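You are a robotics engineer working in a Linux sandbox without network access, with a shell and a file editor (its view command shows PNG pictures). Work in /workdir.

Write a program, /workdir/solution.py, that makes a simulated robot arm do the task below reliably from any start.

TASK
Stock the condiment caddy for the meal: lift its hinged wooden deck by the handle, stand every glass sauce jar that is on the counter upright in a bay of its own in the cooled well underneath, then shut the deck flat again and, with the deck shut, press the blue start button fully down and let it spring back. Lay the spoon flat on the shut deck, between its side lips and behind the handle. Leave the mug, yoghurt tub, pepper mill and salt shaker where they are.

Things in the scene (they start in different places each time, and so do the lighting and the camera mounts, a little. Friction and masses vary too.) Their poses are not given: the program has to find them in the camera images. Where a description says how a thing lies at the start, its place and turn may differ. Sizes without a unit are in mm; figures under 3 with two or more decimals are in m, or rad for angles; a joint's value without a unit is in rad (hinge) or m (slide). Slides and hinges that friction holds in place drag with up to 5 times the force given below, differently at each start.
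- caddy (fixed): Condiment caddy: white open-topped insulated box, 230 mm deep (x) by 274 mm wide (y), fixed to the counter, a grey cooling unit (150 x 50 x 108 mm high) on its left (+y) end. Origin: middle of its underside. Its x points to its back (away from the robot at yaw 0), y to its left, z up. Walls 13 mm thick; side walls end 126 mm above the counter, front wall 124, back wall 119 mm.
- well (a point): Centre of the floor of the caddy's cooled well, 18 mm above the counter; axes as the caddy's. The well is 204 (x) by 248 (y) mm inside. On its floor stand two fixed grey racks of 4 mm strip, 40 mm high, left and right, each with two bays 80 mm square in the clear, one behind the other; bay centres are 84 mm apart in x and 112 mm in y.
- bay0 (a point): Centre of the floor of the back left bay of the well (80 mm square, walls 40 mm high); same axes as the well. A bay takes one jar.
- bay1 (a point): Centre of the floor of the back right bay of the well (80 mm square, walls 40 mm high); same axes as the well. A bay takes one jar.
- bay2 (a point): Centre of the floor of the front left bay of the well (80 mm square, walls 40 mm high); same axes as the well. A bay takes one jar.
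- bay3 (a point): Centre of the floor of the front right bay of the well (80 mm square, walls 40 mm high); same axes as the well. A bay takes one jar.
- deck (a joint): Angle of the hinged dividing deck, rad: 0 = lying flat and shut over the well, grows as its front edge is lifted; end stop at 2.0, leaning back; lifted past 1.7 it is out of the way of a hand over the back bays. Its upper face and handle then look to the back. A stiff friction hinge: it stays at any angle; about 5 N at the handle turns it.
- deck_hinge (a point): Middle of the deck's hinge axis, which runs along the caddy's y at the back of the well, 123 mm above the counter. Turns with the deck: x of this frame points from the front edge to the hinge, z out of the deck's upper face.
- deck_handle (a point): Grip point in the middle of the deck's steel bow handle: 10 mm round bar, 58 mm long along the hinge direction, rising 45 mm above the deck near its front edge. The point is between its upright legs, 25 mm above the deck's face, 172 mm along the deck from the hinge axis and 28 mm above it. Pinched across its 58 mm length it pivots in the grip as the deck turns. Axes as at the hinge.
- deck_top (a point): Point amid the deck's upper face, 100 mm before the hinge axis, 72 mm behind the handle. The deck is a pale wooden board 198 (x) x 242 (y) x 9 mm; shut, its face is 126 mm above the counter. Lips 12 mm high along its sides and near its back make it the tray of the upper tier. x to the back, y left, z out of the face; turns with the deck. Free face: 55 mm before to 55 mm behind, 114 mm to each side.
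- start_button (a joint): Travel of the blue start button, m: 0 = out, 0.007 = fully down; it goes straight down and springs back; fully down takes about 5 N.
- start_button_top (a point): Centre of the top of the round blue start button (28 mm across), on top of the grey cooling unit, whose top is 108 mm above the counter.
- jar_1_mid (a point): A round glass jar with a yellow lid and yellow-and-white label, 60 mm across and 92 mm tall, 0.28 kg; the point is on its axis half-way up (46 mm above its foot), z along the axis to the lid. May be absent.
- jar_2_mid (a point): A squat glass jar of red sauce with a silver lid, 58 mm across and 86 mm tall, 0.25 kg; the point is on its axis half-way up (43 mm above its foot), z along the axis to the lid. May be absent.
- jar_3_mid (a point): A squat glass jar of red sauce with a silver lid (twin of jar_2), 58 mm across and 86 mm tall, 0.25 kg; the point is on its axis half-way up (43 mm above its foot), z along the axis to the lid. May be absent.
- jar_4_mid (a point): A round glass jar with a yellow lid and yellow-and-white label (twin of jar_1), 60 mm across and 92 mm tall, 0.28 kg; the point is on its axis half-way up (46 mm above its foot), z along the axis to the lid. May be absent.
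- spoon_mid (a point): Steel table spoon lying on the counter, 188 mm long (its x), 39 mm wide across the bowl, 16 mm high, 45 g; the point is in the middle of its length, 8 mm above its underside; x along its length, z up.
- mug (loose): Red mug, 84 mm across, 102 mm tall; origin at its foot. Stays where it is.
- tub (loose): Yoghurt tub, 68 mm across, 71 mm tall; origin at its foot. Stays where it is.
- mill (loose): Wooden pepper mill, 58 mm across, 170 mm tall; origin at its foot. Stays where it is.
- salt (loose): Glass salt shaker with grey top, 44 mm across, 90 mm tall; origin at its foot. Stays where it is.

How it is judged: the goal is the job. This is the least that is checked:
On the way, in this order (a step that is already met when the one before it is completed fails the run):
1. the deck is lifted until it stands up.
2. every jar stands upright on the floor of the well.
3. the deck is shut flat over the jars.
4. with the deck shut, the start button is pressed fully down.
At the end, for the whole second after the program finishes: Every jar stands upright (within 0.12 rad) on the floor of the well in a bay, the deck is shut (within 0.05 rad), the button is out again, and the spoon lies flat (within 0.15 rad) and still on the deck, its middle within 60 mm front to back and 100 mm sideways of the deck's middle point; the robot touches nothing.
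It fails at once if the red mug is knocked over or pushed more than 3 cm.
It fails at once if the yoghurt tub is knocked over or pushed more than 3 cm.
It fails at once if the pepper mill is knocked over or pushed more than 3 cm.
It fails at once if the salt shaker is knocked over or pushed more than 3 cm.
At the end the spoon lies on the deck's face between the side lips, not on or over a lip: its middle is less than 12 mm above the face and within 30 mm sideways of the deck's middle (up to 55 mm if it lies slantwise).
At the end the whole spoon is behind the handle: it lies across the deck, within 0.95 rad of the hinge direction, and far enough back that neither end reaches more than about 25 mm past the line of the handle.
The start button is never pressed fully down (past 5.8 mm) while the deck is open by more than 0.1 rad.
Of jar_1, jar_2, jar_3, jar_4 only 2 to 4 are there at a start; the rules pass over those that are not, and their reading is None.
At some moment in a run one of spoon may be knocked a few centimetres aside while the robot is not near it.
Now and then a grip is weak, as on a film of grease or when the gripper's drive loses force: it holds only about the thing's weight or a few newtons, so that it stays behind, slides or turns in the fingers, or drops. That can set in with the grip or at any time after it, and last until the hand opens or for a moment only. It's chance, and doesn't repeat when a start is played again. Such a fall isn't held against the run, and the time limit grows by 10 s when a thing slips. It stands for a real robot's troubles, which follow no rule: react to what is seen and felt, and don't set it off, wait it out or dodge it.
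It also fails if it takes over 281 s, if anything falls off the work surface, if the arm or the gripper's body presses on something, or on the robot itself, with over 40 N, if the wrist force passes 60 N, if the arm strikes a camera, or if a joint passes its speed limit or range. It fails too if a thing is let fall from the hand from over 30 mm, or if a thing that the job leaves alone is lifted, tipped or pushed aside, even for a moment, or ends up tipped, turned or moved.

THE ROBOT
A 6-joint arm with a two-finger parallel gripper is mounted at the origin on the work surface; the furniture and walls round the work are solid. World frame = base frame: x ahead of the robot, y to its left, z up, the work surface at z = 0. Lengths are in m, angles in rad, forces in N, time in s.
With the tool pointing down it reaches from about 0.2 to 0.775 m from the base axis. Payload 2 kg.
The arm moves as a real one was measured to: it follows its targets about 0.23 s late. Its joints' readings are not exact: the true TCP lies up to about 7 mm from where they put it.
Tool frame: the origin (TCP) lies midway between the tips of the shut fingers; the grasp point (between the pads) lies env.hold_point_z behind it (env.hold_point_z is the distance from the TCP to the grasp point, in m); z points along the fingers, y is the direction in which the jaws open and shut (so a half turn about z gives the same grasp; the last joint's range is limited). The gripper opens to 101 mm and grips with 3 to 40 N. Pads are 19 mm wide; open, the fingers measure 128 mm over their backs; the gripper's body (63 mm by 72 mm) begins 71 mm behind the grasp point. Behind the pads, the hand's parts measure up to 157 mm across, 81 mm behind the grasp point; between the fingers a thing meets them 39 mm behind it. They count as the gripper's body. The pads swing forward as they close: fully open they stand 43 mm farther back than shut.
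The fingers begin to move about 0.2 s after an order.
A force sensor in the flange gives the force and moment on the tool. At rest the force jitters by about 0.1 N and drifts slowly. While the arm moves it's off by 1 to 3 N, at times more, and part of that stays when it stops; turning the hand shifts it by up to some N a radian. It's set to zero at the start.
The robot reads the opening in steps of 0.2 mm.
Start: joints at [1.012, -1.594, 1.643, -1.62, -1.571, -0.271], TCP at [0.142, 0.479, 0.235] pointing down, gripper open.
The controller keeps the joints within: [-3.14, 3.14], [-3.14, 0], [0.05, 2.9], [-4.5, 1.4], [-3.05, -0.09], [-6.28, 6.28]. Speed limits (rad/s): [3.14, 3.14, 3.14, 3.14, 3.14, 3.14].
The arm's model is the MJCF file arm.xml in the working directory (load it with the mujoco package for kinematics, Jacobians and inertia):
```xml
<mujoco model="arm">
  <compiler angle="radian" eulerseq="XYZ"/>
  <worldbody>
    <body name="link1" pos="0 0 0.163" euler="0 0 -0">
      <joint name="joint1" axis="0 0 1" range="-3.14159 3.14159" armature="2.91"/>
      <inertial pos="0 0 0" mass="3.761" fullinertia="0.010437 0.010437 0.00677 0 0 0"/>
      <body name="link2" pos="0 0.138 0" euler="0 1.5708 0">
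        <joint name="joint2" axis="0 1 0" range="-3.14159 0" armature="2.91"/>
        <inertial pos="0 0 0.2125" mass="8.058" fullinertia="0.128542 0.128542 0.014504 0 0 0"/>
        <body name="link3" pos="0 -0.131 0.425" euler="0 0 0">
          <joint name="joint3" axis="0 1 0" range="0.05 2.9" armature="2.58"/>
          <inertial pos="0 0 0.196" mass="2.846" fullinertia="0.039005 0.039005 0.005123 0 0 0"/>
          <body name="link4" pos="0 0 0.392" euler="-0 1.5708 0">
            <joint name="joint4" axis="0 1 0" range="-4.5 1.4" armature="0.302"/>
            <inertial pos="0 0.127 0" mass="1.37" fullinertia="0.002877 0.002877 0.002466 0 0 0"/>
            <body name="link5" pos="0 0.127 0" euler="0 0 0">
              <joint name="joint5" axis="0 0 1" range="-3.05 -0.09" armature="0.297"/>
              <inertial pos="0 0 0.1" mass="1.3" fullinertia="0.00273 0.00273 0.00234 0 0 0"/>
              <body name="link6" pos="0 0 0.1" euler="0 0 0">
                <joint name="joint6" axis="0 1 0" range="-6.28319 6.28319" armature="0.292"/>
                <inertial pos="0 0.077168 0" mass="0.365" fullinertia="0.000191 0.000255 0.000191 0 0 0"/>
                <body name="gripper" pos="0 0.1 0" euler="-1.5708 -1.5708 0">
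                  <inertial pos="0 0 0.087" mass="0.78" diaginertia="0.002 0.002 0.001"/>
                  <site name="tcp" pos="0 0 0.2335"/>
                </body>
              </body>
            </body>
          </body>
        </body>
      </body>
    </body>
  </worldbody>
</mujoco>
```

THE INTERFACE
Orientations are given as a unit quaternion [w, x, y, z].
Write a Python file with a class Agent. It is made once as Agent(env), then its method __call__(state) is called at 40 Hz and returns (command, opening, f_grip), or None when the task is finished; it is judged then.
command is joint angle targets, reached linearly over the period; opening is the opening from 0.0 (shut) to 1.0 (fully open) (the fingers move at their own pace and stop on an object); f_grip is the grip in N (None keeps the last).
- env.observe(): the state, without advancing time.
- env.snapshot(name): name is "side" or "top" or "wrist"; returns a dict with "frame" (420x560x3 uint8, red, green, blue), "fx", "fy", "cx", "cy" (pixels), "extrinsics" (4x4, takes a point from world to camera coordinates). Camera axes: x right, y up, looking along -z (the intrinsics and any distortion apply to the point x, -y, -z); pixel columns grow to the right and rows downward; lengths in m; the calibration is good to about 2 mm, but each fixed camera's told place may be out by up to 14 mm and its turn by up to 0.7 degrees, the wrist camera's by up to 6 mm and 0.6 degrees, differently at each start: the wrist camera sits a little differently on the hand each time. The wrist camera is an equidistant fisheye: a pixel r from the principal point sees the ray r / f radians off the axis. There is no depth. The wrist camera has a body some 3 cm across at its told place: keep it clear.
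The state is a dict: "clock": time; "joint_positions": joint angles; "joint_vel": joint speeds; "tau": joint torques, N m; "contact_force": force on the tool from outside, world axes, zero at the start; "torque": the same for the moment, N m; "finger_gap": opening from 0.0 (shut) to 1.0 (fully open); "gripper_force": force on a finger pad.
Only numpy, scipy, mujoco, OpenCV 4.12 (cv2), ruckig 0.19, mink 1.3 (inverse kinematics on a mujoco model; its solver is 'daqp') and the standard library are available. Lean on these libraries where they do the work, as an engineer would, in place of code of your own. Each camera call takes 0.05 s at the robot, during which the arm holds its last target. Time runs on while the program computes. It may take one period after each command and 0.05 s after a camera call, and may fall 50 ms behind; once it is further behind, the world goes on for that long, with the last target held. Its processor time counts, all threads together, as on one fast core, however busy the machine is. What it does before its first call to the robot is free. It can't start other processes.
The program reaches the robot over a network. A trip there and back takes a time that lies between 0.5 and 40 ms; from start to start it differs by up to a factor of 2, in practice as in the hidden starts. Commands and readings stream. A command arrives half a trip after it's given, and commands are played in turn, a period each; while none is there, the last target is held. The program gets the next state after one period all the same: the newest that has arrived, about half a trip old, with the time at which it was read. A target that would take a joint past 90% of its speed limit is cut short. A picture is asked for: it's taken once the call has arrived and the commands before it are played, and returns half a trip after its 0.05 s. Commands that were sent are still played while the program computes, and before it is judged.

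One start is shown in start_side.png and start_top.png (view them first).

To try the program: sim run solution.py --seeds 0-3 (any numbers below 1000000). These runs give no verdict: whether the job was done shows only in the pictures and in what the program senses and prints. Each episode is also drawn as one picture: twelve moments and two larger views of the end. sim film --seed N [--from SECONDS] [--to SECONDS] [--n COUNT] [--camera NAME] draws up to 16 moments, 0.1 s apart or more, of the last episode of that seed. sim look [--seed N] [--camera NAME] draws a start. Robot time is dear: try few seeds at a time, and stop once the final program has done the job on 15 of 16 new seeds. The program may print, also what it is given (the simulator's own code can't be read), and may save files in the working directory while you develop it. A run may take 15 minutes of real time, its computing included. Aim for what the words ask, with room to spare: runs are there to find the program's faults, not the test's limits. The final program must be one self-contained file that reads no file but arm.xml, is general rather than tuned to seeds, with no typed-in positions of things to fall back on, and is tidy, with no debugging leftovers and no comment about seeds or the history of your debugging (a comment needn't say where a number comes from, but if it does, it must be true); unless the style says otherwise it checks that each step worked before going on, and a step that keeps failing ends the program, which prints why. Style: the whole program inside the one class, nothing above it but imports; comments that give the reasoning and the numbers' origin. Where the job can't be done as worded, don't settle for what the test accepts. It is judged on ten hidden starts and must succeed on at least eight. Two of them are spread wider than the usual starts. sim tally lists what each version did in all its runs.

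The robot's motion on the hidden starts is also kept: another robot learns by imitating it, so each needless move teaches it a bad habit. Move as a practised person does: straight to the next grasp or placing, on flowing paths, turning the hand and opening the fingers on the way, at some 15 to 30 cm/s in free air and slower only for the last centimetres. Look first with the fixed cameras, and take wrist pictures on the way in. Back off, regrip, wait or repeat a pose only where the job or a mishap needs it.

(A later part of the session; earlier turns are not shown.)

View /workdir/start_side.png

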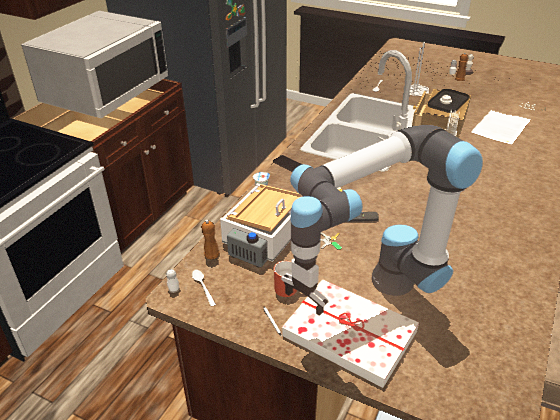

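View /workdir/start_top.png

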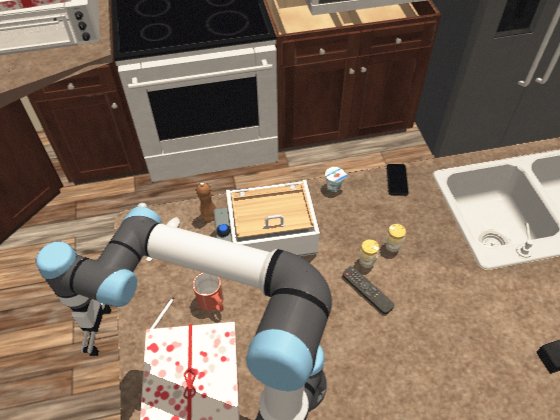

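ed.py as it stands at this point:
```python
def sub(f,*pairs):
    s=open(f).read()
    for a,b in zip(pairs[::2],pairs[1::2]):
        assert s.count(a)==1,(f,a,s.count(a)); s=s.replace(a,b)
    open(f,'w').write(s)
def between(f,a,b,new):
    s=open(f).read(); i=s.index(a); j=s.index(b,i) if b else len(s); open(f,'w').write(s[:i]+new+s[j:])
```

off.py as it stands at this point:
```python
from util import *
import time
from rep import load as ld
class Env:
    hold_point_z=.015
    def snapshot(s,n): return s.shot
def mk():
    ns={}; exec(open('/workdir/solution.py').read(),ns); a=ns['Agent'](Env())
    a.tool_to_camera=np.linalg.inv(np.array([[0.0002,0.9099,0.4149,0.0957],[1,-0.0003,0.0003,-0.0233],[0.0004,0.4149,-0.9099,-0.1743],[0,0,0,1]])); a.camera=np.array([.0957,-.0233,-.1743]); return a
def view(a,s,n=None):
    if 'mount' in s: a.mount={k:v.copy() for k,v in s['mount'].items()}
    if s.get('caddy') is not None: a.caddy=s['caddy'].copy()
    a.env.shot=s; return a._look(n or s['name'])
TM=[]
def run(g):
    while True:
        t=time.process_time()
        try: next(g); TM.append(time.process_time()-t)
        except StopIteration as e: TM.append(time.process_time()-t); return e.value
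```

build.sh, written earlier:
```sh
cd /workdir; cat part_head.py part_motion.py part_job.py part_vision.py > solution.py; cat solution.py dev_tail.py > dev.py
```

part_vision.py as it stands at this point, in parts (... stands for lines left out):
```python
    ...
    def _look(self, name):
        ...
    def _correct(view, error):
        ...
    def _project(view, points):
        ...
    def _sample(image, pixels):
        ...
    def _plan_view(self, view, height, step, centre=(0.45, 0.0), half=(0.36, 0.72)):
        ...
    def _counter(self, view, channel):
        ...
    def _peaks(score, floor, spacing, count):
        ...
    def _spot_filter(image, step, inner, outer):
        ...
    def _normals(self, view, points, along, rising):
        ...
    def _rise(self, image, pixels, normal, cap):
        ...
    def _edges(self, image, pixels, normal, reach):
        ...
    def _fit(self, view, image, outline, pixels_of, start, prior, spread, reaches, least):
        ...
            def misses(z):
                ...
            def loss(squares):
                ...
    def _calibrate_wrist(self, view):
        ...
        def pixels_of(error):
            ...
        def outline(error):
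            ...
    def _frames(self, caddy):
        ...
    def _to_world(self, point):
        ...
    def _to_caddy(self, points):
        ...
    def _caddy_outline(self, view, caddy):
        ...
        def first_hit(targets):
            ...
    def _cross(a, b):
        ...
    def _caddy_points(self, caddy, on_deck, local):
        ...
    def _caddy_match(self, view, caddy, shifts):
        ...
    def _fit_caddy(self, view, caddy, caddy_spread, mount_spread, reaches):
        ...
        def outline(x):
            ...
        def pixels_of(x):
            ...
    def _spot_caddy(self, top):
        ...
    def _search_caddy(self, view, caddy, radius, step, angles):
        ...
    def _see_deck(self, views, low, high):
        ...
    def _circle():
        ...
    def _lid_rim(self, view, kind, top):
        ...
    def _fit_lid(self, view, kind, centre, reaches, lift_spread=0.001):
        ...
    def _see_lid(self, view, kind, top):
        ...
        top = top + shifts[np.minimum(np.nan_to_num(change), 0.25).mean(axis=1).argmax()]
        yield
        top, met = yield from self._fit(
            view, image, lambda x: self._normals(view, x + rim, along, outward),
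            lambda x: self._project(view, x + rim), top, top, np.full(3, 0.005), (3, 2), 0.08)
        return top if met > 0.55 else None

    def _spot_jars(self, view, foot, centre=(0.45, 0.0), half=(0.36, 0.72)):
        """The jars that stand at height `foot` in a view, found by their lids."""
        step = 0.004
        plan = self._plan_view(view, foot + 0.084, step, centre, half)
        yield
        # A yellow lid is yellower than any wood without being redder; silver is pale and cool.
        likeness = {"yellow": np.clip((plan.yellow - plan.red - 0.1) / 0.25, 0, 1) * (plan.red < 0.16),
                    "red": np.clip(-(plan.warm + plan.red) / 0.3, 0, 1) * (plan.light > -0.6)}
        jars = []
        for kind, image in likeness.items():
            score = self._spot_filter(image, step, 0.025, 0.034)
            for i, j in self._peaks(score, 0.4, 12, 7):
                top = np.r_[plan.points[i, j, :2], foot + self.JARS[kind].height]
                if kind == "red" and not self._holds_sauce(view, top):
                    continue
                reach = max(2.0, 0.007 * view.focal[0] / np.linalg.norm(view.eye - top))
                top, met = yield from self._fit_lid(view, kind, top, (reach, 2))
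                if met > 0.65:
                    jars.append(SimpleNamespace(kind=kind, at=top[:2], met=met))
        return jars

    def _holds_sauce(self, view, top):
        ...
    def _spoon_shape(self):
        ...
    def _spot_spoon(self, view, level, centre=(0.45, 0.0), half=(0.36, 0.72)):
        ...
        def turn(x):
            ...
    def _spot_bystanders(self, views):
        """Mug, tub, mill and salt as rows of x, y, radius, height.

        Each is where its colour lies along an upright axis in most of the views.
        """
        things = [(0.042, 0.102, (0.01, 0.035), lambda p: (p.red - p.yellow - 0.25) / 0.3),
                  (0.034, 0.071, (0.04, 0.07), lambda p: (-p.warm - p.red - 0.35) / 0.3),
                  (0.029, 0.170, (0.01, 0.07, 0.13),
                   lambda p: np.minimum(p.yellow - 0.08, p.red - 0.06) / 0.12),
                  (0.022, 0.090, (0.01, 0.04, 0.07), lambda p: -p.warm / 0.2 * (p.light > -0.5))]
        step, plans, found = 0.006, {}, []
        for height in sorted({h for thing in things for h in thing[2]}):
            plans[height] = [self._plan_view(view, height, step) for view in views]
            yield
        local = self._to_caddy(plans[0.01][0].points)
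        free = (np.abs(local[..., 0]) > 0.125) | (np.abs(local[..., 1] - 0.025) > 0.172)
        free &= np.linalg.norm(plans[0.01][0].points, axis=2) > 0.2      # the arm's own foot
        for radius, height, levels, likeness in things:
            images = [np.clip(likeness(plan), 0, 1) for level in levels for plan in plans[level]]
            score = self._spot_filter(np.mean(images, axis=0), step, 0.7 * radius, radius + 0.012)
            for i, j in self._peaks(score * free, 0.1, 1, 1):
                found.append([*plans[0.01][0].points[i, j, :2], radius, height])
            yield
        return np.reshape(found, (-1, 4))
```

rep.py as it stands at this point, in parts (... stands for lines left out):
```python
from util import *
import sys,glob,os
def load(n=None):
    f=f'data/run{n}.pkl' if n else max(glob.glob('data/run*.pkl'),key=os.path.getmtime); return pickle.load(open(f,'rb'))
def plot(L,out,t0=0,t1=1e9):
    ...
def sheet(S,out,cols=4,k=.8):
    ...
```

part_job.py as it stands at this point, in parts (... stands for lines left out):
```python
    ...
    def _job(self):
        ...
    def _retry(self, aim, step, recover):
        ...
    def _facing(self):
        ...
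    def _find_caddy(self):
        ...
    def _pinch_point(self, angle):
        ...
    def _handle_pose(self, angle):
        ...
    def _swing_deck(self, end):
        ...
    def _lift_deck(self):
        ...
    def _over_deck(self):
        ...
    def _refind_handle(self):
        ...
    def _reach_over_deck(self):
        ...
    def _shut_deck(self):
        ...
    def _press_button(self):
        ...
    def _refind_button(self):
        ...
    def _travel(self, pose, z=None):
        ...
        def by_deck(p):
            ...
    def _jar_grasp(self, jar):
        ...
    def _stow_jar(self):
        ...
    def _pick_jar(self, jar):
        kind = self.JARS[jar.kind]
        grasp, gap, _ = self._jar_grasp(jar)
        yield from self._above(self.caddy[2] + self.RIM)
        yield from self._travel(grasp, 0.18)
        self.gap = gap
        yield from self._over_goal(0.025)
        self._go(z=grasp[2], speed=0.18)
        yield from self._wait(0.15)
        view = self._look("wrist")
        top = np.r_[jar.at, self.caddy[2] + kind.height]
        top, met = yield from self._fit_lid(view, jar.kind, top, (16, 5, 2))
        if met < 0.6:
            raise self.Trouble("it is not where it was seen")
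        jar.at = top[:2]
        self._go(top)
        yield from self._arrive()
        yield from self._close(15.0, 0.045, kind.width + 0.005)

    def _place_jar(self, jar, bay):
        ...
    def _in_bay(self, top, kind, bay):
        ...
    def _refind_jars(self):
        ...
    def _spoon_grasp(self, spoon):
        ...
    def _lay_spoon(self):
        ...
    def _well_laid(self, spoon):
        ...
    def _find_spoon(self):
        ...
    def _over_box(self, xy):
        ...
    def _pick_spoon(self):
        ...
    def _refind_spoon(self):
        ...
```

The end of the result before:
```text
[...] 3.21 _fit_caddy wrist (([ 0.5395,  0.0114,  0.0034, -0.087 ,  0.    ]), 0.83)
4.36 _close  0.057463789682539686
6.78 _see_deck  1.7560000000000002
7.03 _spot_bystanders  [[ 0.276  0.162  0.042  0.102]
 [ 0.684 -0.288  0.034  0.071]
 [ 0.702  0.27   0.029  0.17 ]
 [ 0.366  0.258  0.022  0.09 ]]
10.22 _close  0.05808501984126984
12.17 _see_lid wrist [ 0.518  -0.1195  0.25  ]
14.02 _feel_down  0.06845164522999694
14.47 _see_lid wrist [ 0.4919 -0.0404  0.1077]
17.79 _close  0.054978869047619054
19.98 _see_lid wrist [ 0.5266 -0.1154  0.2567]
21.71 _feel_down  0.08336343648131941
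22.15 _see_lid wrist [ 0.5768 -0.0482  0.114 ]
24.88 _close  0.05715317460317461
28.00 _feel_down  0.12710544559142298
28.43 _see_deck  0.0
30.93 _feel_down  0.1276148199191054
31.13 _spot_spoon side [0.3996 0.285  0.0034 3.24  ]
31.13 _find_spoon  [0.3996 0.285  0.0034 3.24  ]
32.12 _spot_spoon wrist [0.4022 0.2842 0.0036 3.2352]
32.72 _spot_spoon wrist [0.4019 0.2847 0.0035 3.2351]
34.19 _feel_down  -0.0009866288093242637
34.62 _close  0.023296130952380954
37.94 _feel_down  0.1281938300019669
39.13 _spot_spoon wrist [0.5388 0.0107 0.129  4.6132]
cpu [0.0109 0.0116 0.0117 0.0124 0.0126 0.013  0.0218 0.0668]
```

```bash
cd /workdir; cat > ends.py <<'E'
import cv2,numpy as np,sys,glob,os
ims=[]
for s in sys.argv[1:]:
    f=max(glob.glob(f'pics/film_*_{s}.png'),key=os.path.getmtime); im=cv2.imread(f)[675:]; im=np.hstack([im[20:380,130:500],im[120:360,700:1100].repeat(3,0).repeat(3,1)[::2,::2]]); cv2.putText(im,s,(5,25),0,.8,(0,255,255),2); ims.append(im)
ims+=[ims[0]*0]*(len(ims)%2); cv2.imwrite('e.png',np.vstack([np.hstack(ims[i:i+2]) for i in range(0,len(ims),2)]))
E
python ends.py 2 3 4 5 6 7; python rep.py 199724906 >/dev/null
python - <<'E'
from ed import *
sub('part_vision.py','''            images = [np.clip(likeness(plan), 0, 1) for level in levels for plan in plans[level]]
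            score = self._spot_filter(np.mean(images, axis=0), step, 0.7 * radius, radius + 0.012)
            for i, j in self._peaks(score * free, 0.1, 1, 1):
                found.append([*plans[0.01][0].points[i, j, :2], radius, height])
''','''            images = [[np.clip(likeness(plan), 0, 1) * (plan.light > -0.9) for plan in plans[level]] for level in levels]
            score = self._spot_filter(np.min(images, axis=0).mean(axis=0), step, 0.7 * radius, radius + 0.012)
            for i, j in self._peaks(score * free, 0.08, 1, 1):
                found.append([*places[i, j], radius, height])
                free &= np.linalg.norm(places - places[i, j], axis=2) > radius + 0.022
''','''        free &= np.linalg.norm(plans[0.01][0].points, axis=2) > 0.2      # the arm's own foot
''','''        places = plans[0.01][0].points[..., :2]
        for at, radius in [((0, 0), 0.2)] + [(jar.at, 0.05) for jar in self.jars]:     # the arm's foot, the jars
            free &= np.linalg.norm(places - at, axis=2) > radius
''','(0.034, 0.071, (0.04, 0.07),','(0.034, 0.071, (0.045, 0.07),','lambda p: -p.warm / 0.2 * (p.light > -0.5))','lambda p: -p.warm / 0.2)')
E
sh build.sh; cat > t5.py <<'E'
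from off import *
import glob
from types import SimpleNamespace as NS
a=mk(); ims=[]
for f in sorted(glob.glob('data/run*.pkl'))[1:][-int(os.environ.get('N',8)):] if (os:=__import__('os')) else 0:
    S,L,E=pickle.load(open(f,'rb')); i=[k for k,s in enumerate(S) if s['name']=='top' and k>2 and 'HOOK' not in s['where']][0]
    j=[k for k in range(i-1,i+2) if S[k]['name']=='side'][0]
    V=[view(a,dict(S[0],mount=S[i]['mount'])),view(a,S[i]),view(a,S[j])]; a.jars=[e[3] for e in E if e[1]=='_spot_jars'][0]
    B=run(a._spot_bystanders(V)); im=cv2.resize(S[i]['frame'][...,::-1],None,fx=1.8,fy=1.8)
    for b in B:
        for z in (0,b[3]): cv2.polylines(im,[(a._project(V[1],a._circle()[0]*b[2]+[b[0],b[1],z])*1.8+.4).astype('i4')],True,(0,255,0))
    ims.append(im[260:600,170:800])
ims+=[ims[0]*0]*(-len(ims)%3); cv2.imwrite('m.png',np.vstack([np.hstack(ims[i:i+3]) for i in range(0,len(ims),3)]))
E
python t5.py
```

View /workdir/e.png

View /workdir/p.png

View /workdir/m.png

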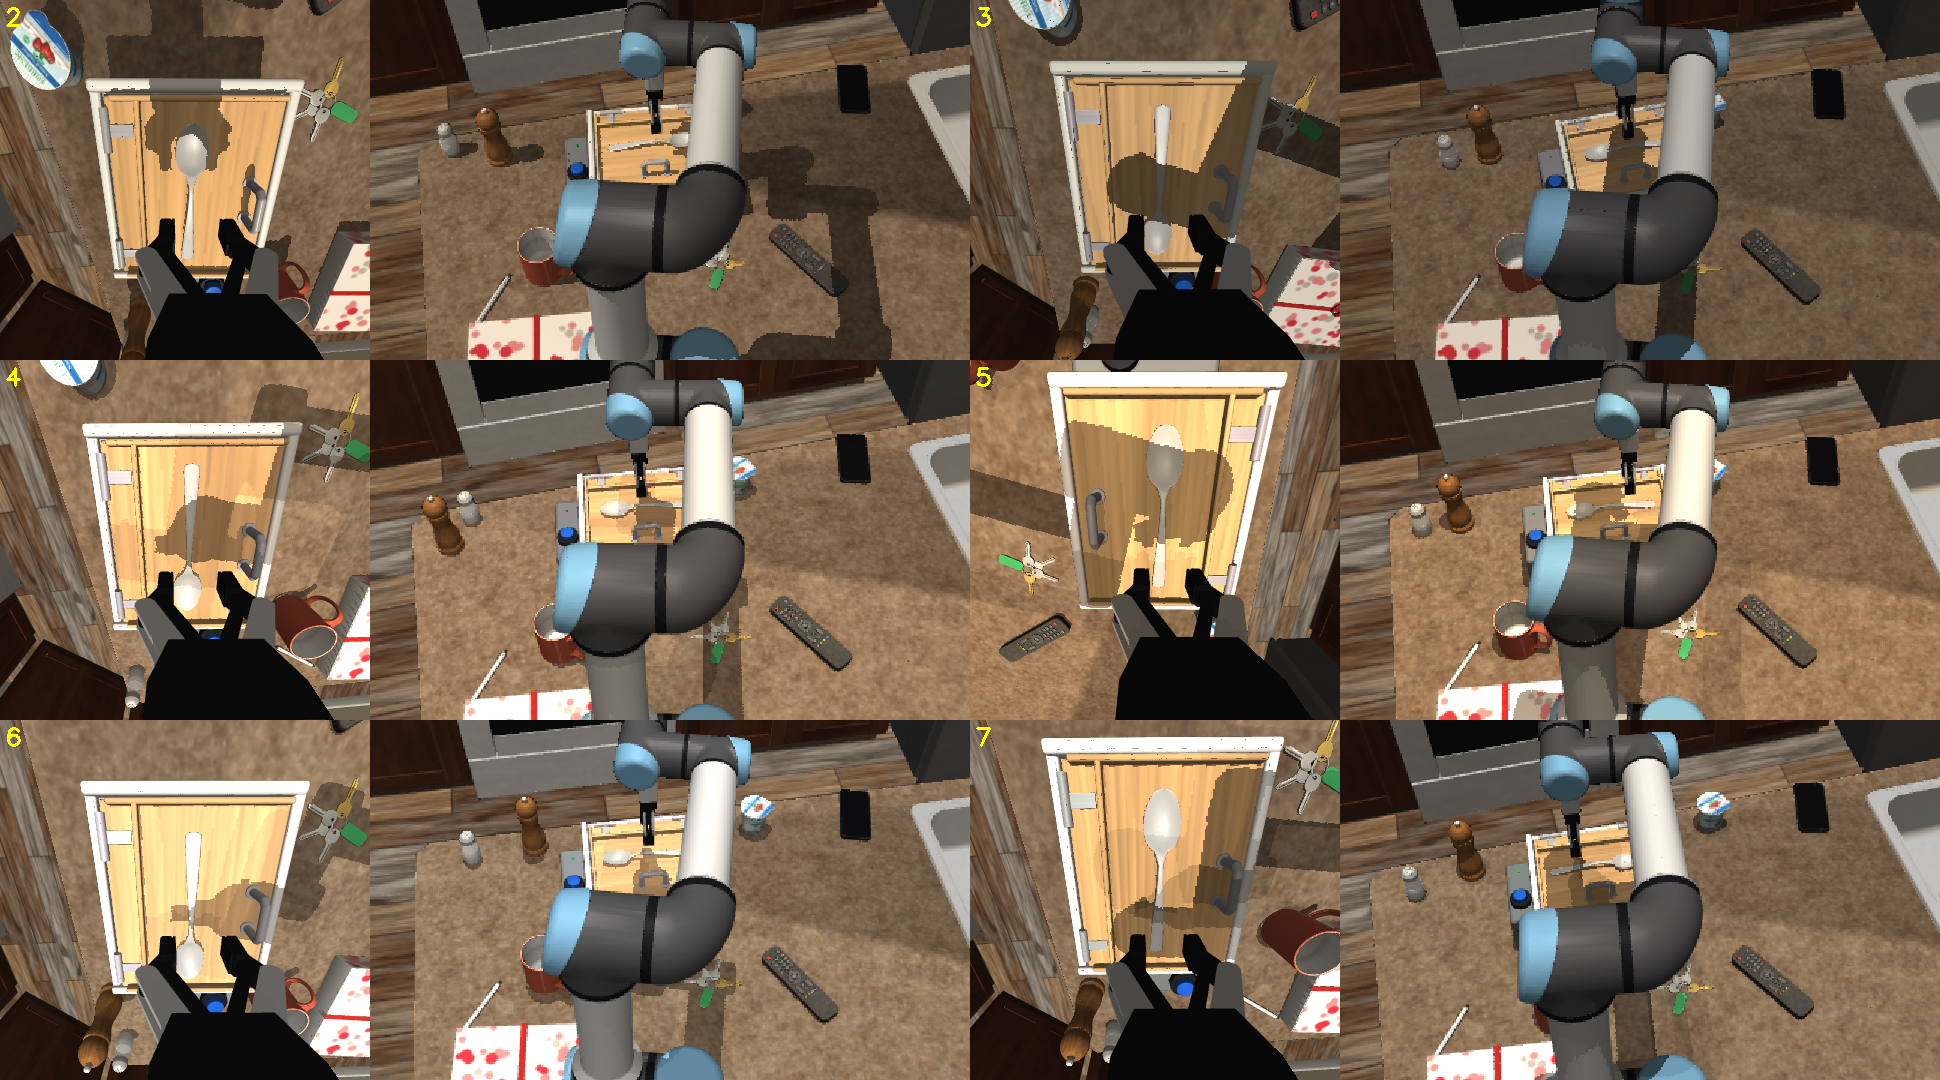

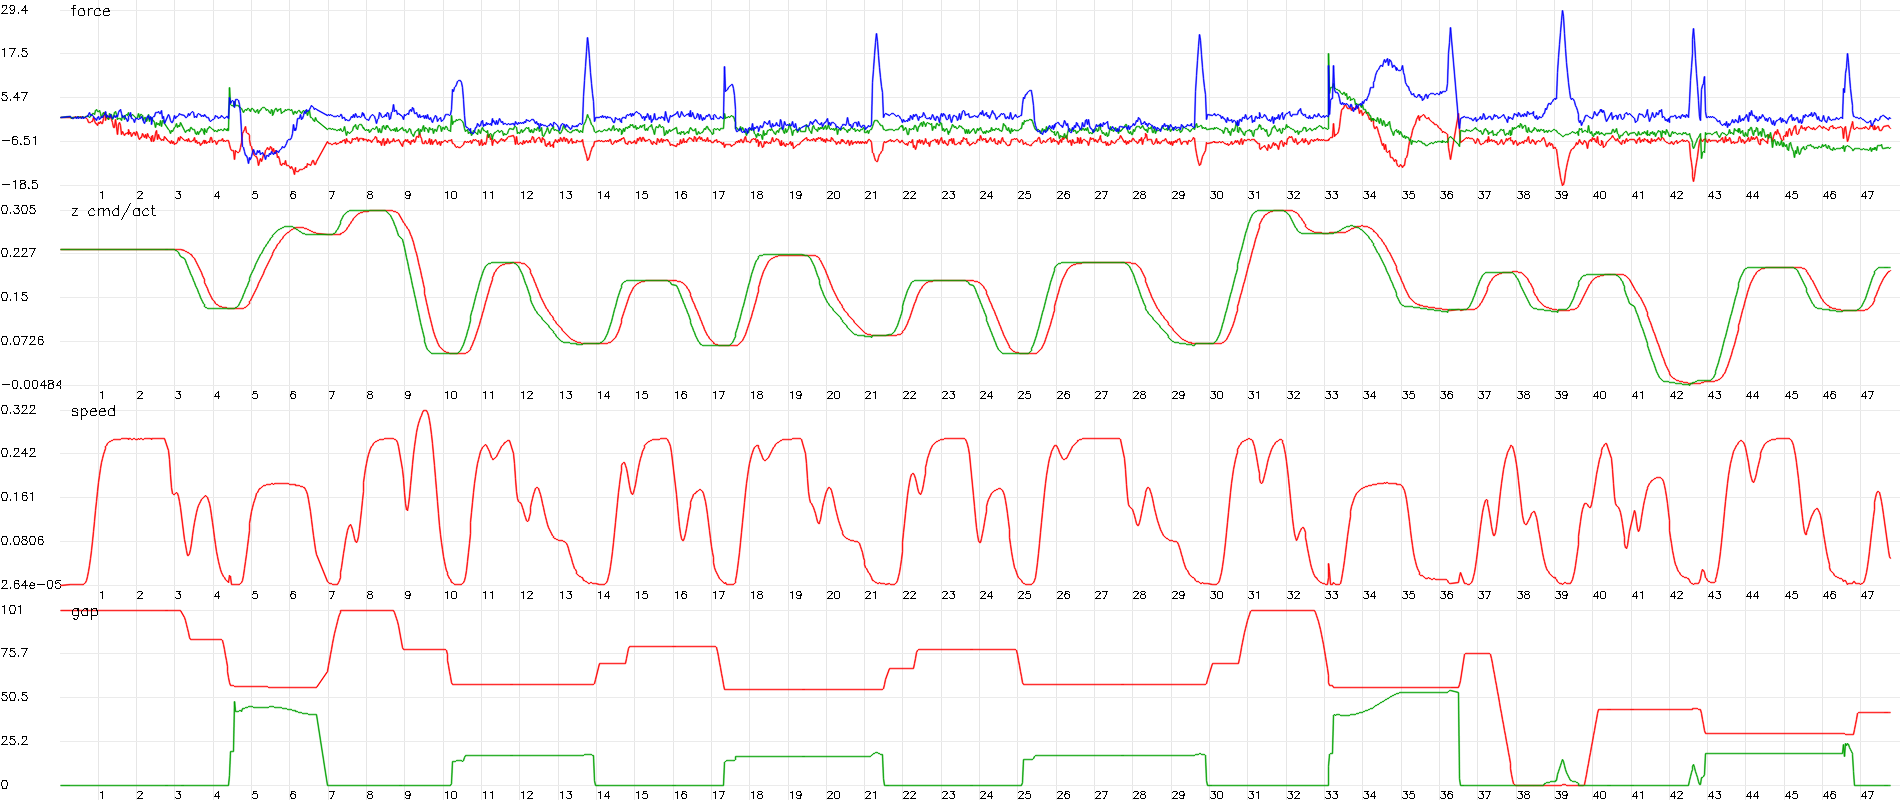

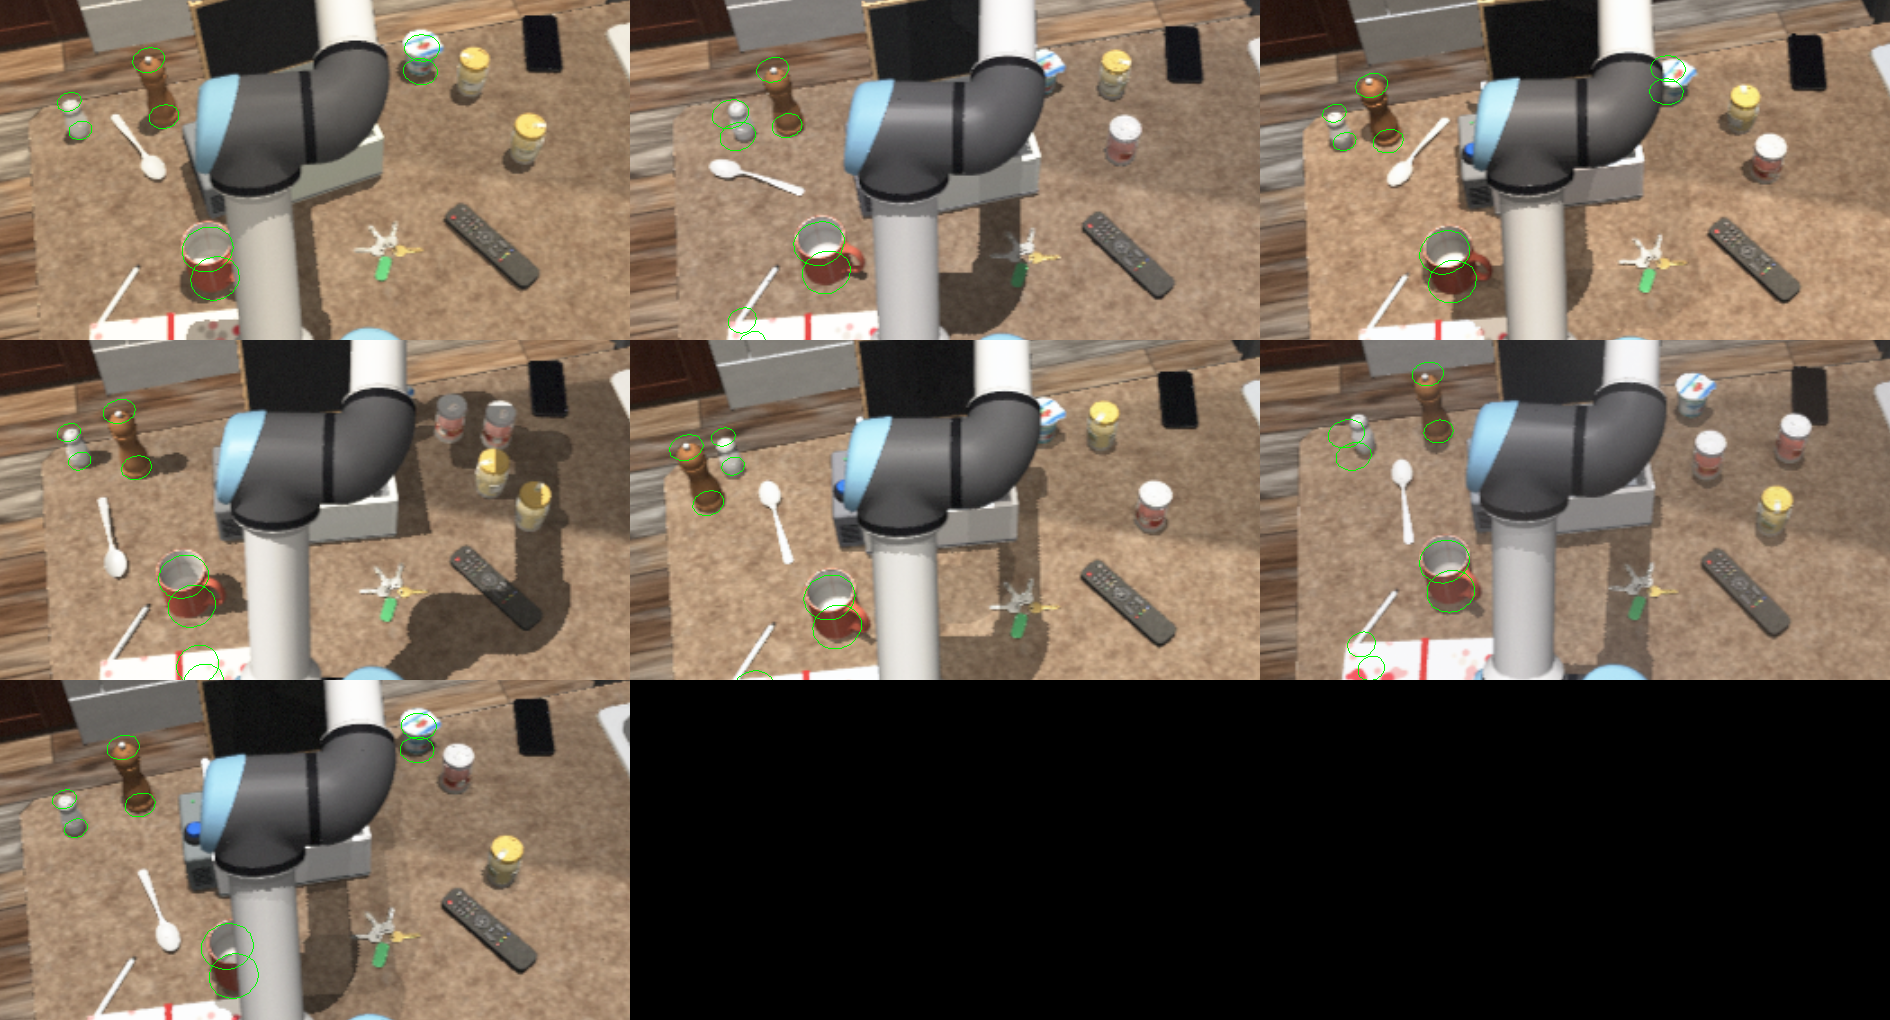

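```bash
cd /workdir; python - <<'E'
from ed import *
sub('part_job.py','''        yield from self._over_goal(0.025)
        self._go(z=grasp[2], speed=0.18)''','''        yield from self._over_goal(0.025)
        while self._pose()[2] > 0.19:
            yield
        self._go(z=grasp[2], speed=0.18)''')
E
sh build.sh; cat dev.py - > dev_drop.py <<'E'
def HOOK(s):
    if getattr(s,'lost',None) is not None and not hasattr(s,'t_lift'):
        s.t_lift=s.state['clock']; s.when=[.55,.9,1.15,1.45,1.7,2.1][int(s.caddy[0]*1e5)%6]; print('drop after',s.when,s.lost.kind)
    if hasattr(s,'t_lift') and not hasattr(s,'t_drop') and s.state['clock']>s.t_lift+s.when-.2:
        s.t_drop=1; s.gap=.075; s.least_width=-1
        def job():
            yield from s._wait(.35); yield from s._brake(); s.gap=.101
            yield from s._until(s._go(z=.3)); yield from s._wait(1)
            for n in ('wrist','top','side'): s._look(n)
            yield from s._wait(1.5)
            for n in ('wrist','top','side'): s._look(n)
        s.job=job()
E
sim run dev_drop.py --seeds 8-13 | tee out.txt | grep -e drop -e log -e ran; python - <<'E'
from rep import *
import re
A=[]
for n in re.findall(r'log (\d+)',open('out.txt').read()): S=load(n)[0]; A+=[S[-6],S[-3],S[-2]]
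sheet(A,'m.png',3,1.0)
im=cv2.imread('m.png'); cv2.imwrite('m.png',im[:1260]); cv2.imwrite('m2.png',im[1260:])
E
```

View /workdir/m.png

View /workdir/m2.png

```text
seed 8: ran (17.59 s)
    drop after 1.45 yellow
    log 201204922
seed 9: ran (16.82 s)
    drop after 0.9 yellow
    log 201205003
seed 10: ran (21.69 s)
    drop after 1.15 yellow
    log 201204830
seed 11: ran (17.4 s)
    drop after 1.45 red
    log 201206349
seed 12: ran (16.5 s)
    drop after 0.55 yellow
    log 201579290
seed 13: ran (18.24 s)
    drop after 2.1 red
    log 201630619
```

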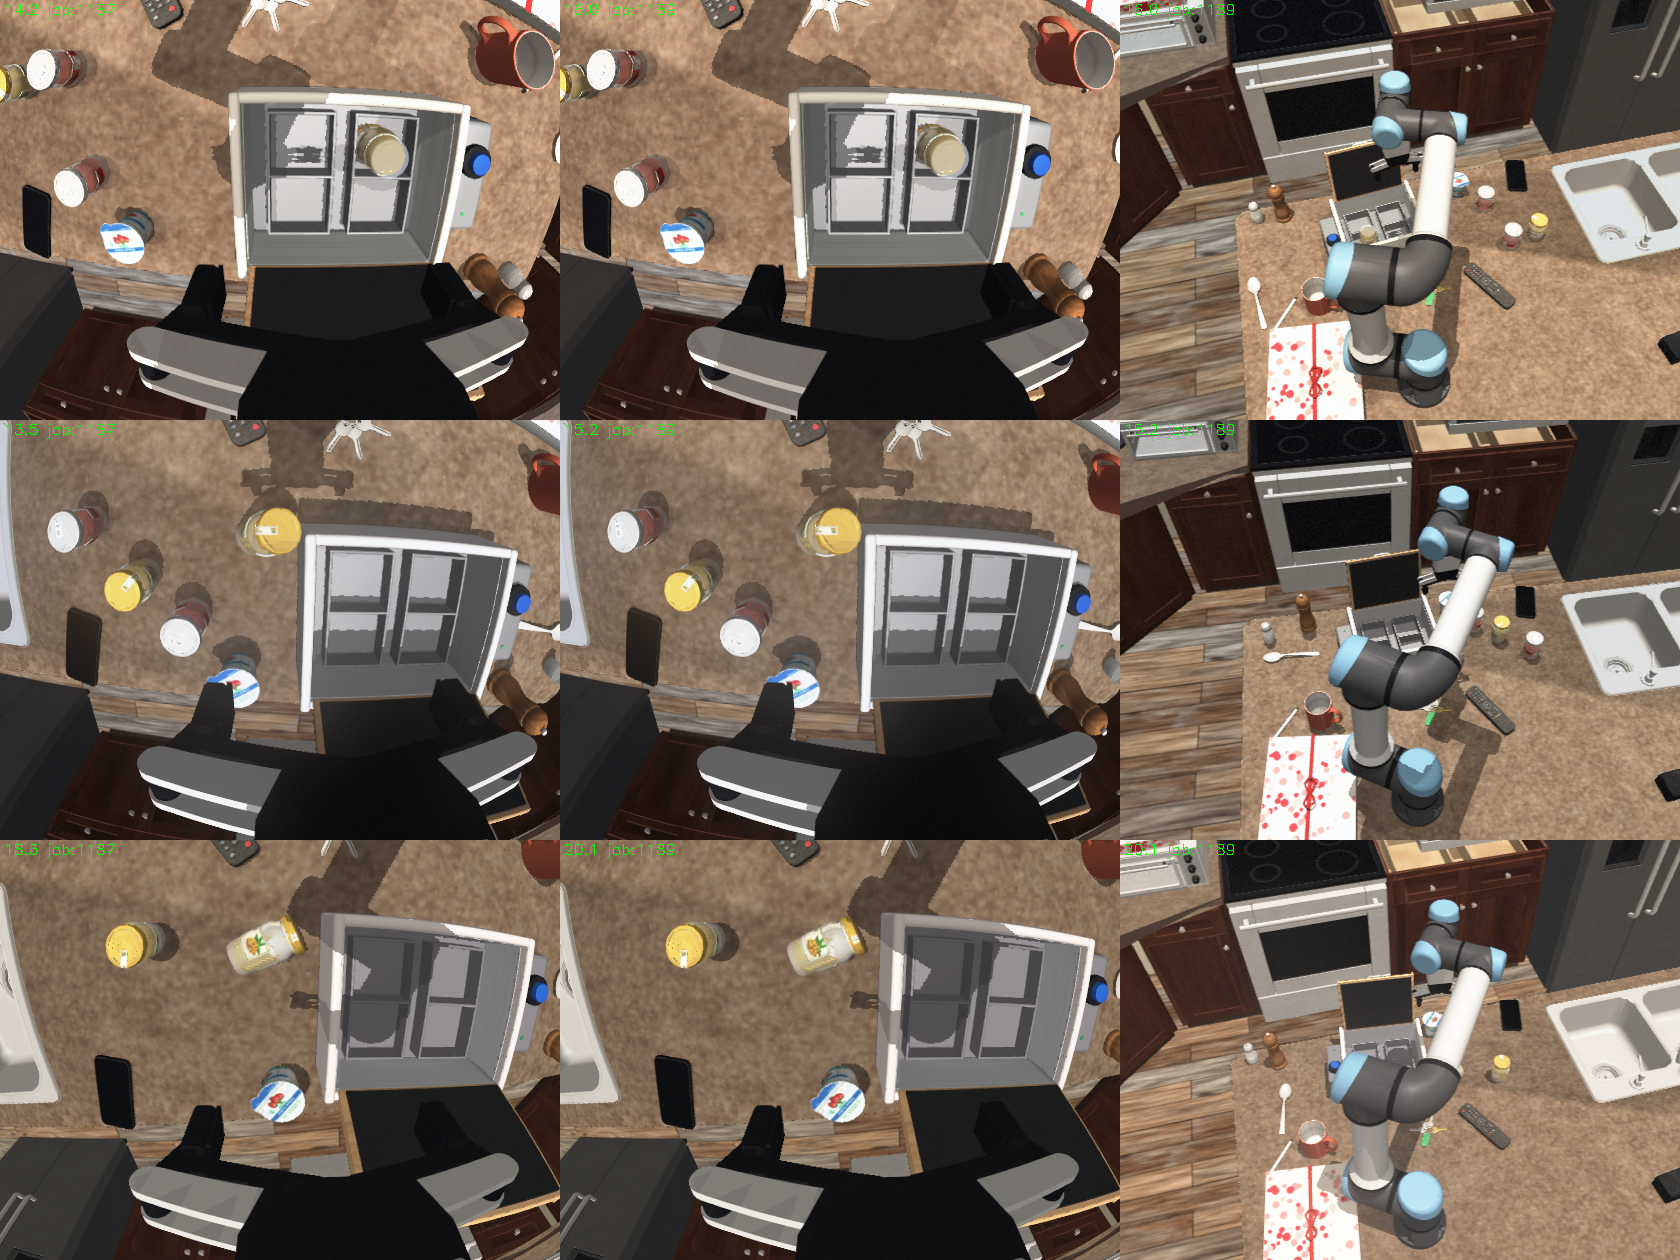

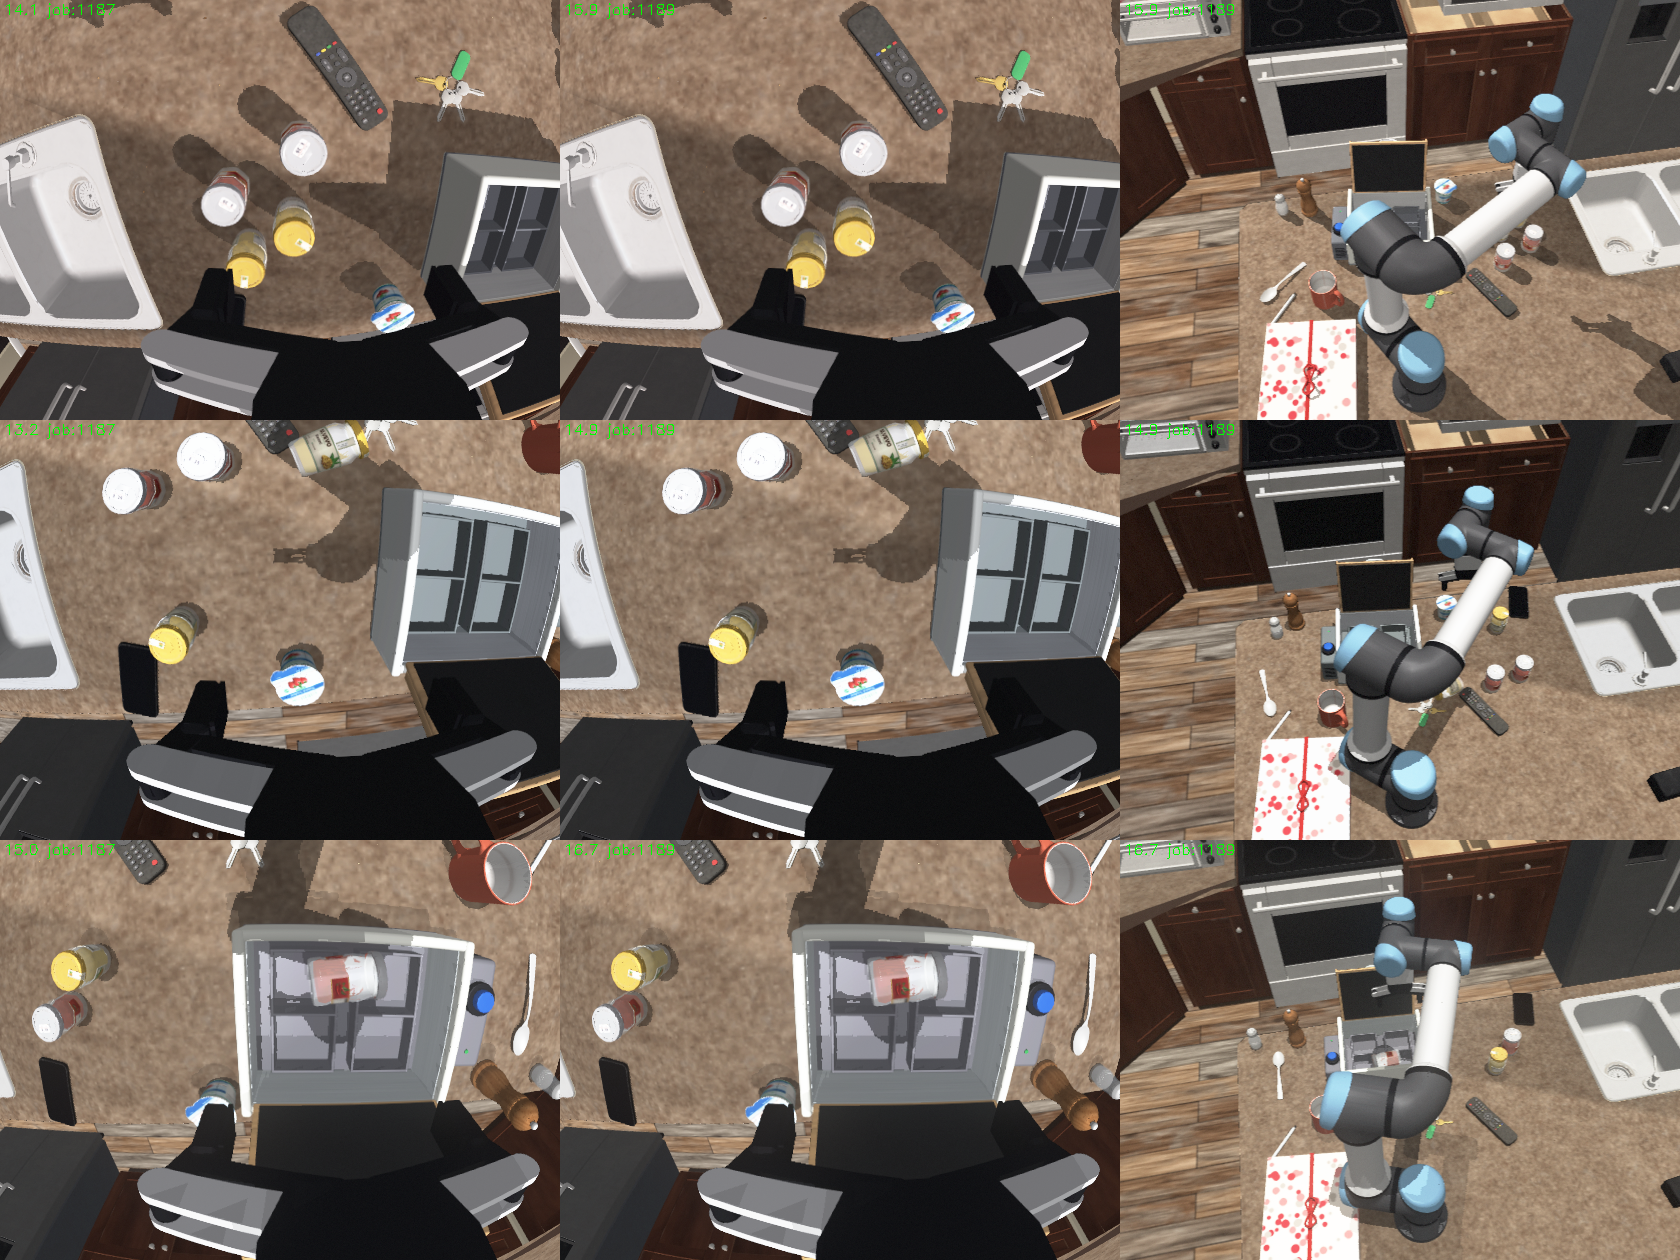

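```bash
cd /workdir; sed -n 1,30p out.txt | cut -c1-150; python rep.py 201204830 | cut -c1-200
```

View /workdir/p.png

```text
seed 8: ran (17.59 s)
  peaks (forces smoothed over 0.04 s; joint_speed as a share of its limit): {'wrist_N': 11.55, 'joint_speed': 0.57}
  printed:
    drop after 1.45 yellow
    log 201204922
seed 9: ran (16.82 s)
  peaks (forces smoothed over 0.04 s; joint_speed as a share of its limit): {'wrist_N': 13.85, 'joint_speed': 0.49}
  printed:
    drop after 0.9 yellow
    log 201205003
seed 10: ran (21.69 s)
  peaks (forces smoothed over 0.04 s; joint_speed as a share of its limit): {'wrist_N': 12.82, 'joint_speed': 0.47}
  printed:
    At 5.0 s, trying to lift the deck: the fingers closed to 0 mm.
    drop after 1.15 yellow
    log 201204830
seed 11: ran (17.4 s)
  peaks (forces smoothed over 0.04 s; joint_speed as a share of its limit): {'wrist_N': 16.0, 'joint_speed': 0.5}
  printed:
    drop after 1.45 red
    At 11.0 s, trying to stand a jar in its bay: it slipped from the fingers.
    log 201206349
seed 12: ran (16.5 s)
  peaks (forces smoothed over 0.04 s; joint_speed as a share of its limit): {'wrist_N': 9.54, 'joint_speed': 0.5}
  printed:
    drop after 0.55 yellow
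    log 201579290
seed 13: ran (18.24 s)
  peaks (forces smoothed over 0.04 s; joint_speed as a share of its limit): {'wrist_N': 11.36, 'joint_speed': 0.47}
  printed:
0.47 _fit_caddy top (([ 0.5397, -0.0159, -0.    , -0.1144,  0.4325]), 0.55)
0.53 _calibrate_wrist wrist True
0.70 _spot_jars top [(kind='yellow', at=([ 0.4251, -0.3913]), met=(0.925)), (kind='yellow', at=([ 0.5277, -0.3774]), met=(0.925))]
3.02 _fit_caddy wrist (([ 0.5515, -0.0232,  0.0028, -0.1097,  0.4584]), 0.46)
3.37 _fit_caddy wrist (([ 0.5507, -0.0237,  0.0027, -0.1079,  1.762 ]), 0.46)
3.44 _fit_caddy top (([ 0.5507, -0.0237,  0.0027, -0.1079,  0.4797]), 0.54)
3.52 _fit_caddy side (([ 0.5507, -0.0237,  0.0027, -0.1079,  0.4797]), 0.49)
6.91 _see_deck  0.07200000000000001
8.68 _close  0.05730848214285715
10.68 _swing_deck  None
11.15 _see_deck  1.7620000000000002
11.45 _spot_bystanders  [[0.09  0.282 0.042 0.102]
 [0.192 0.246 0.034 0.071]
 [0.672 0.33  0.029 0.17 ]
 [0.708 0.42  0.022 0.09 ]]
11.55 _lift_deck  None
15.07 _close  0.05513417658730159
cpu [0.0151 0.0155 0.0169 0.0172 0.0207 0.0256 0.0276 0.0873]
```

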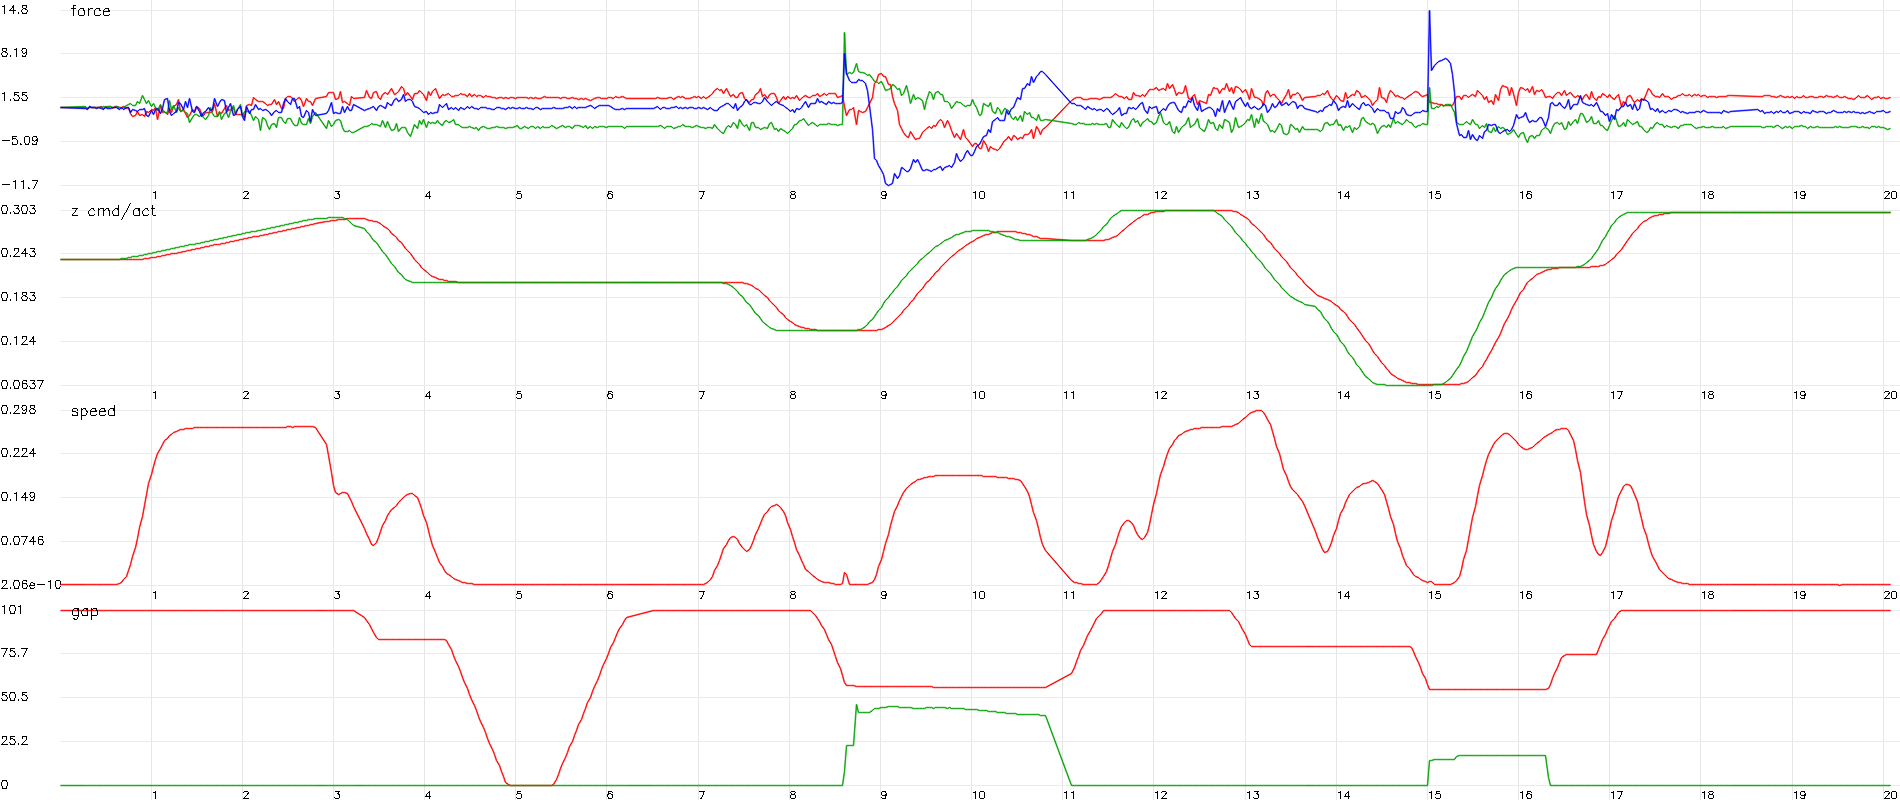

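```bash
cd /workdir; cat > t6.py <<'E'
from off import *
import glob
a=mk()
for f in sorted(glob.glob('data/run*.pkl')):
    S,L,E=pickle.load(open(f,'rb')); top=view(a,S[0]); c0=a._spot_caddy(top); out=[]
    for rad,st,ang in ((.012,.004,np.arange(0,.61,.1)),(.024,.003,np.arange(0,.61,.05))):
        c=run(a._search_caddy(top,c0,rad,st,ang)); c,_,m=run(a._fit_caddy(top,c,(.02,.02,0,.1,.1),(0,0),(3,2))); out+=[(c-c0).round(3),round(float(m),2)]
    print(f[8:],*out,S[4]['caddy'][4].round(2))
E
python t6.py
```

```text
193198302.pkl [ 0.008 -0.001  0.     0.01   0.217] 0.53 [ 0.008 -0.001  0.     0.009  0.199] 0.53 0.14
196948966.pkl [ 0.006  0.001 -0.    -0.031  0.042] 0.73 [ 0.005  0.001 -0.    -0.033  0.048] 0.73 0.01
199246232.pkl [ 0.006  0.001 -0.     0.032  0.011] 0.8 [ 0.006  0.001 -0.     0.032  0.011] 0.8 -0.0
199246299.pkl [ 0.004 -0.003 -0.     0.002  0.355] 0.54 [ 0.004 -0.003 -0.     0.002  0.355] 0.54 0.2
199246445.pkl [ 0.004 -0.004  0.     0.035  0.016] 0.68 [ 0.004 -0.004  0.     0.035  0.016] 0.68 0.01
199247680.pkl [ 0.004 -0.    -0.     0.017  0.365] 0.54 [ 0.004 -0.    -0.     0.016  0.459] 0.53 0.13
199724906.pkl [ 0.007 -0.002  0.    -0.025  0.02 ] 0.76 [ 0.007 -0.002  0.    -0.025  0.02 ] 0.76 0.01
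199742648.pkl [0.004 0.001 0.    0.006 0.116] 0.69 [0.004 0.001 0.    0.006 0.116] 0.68 0.11
201204830.pkl [ 0.006  0.002 -0.    -0.034  0.433] 0.55 [ 0.006  0.002 -0.    -0.035  0.445] 0.55 0.46
201204922.pkl [0.006 0.002 0.    0.001 0.13 ] 0.72 [0.006 0.002 0.    0.001 0.13 ] 0.72 0.12
201205003.pkl [ 0.003  0.002 -0.    -0.004  0.19 ] 0.76 [ 0.003  0.002 -0.    -0.004  0.19 ] 0.77 0.18
201206349.pkl [ 0.003 -0.003 -0.     0.021  0.249] 0.55 [ 0.003 -0.003 -0.     0.021  0.25 ] 0.55 0.17
201579290.pkl [ 0.009 -0.003  0.    -0.028  0.086] 0.67 [ 0.008 -0.003 -0.    -0.029  0.45 ] 0.55 0.06
201630619.pkl [ 0.007 -0.001  0.     0.007  0.185] 0.68 [ 0.007 -0.001  0.     0.007  0.185] 0.68 0.19
```

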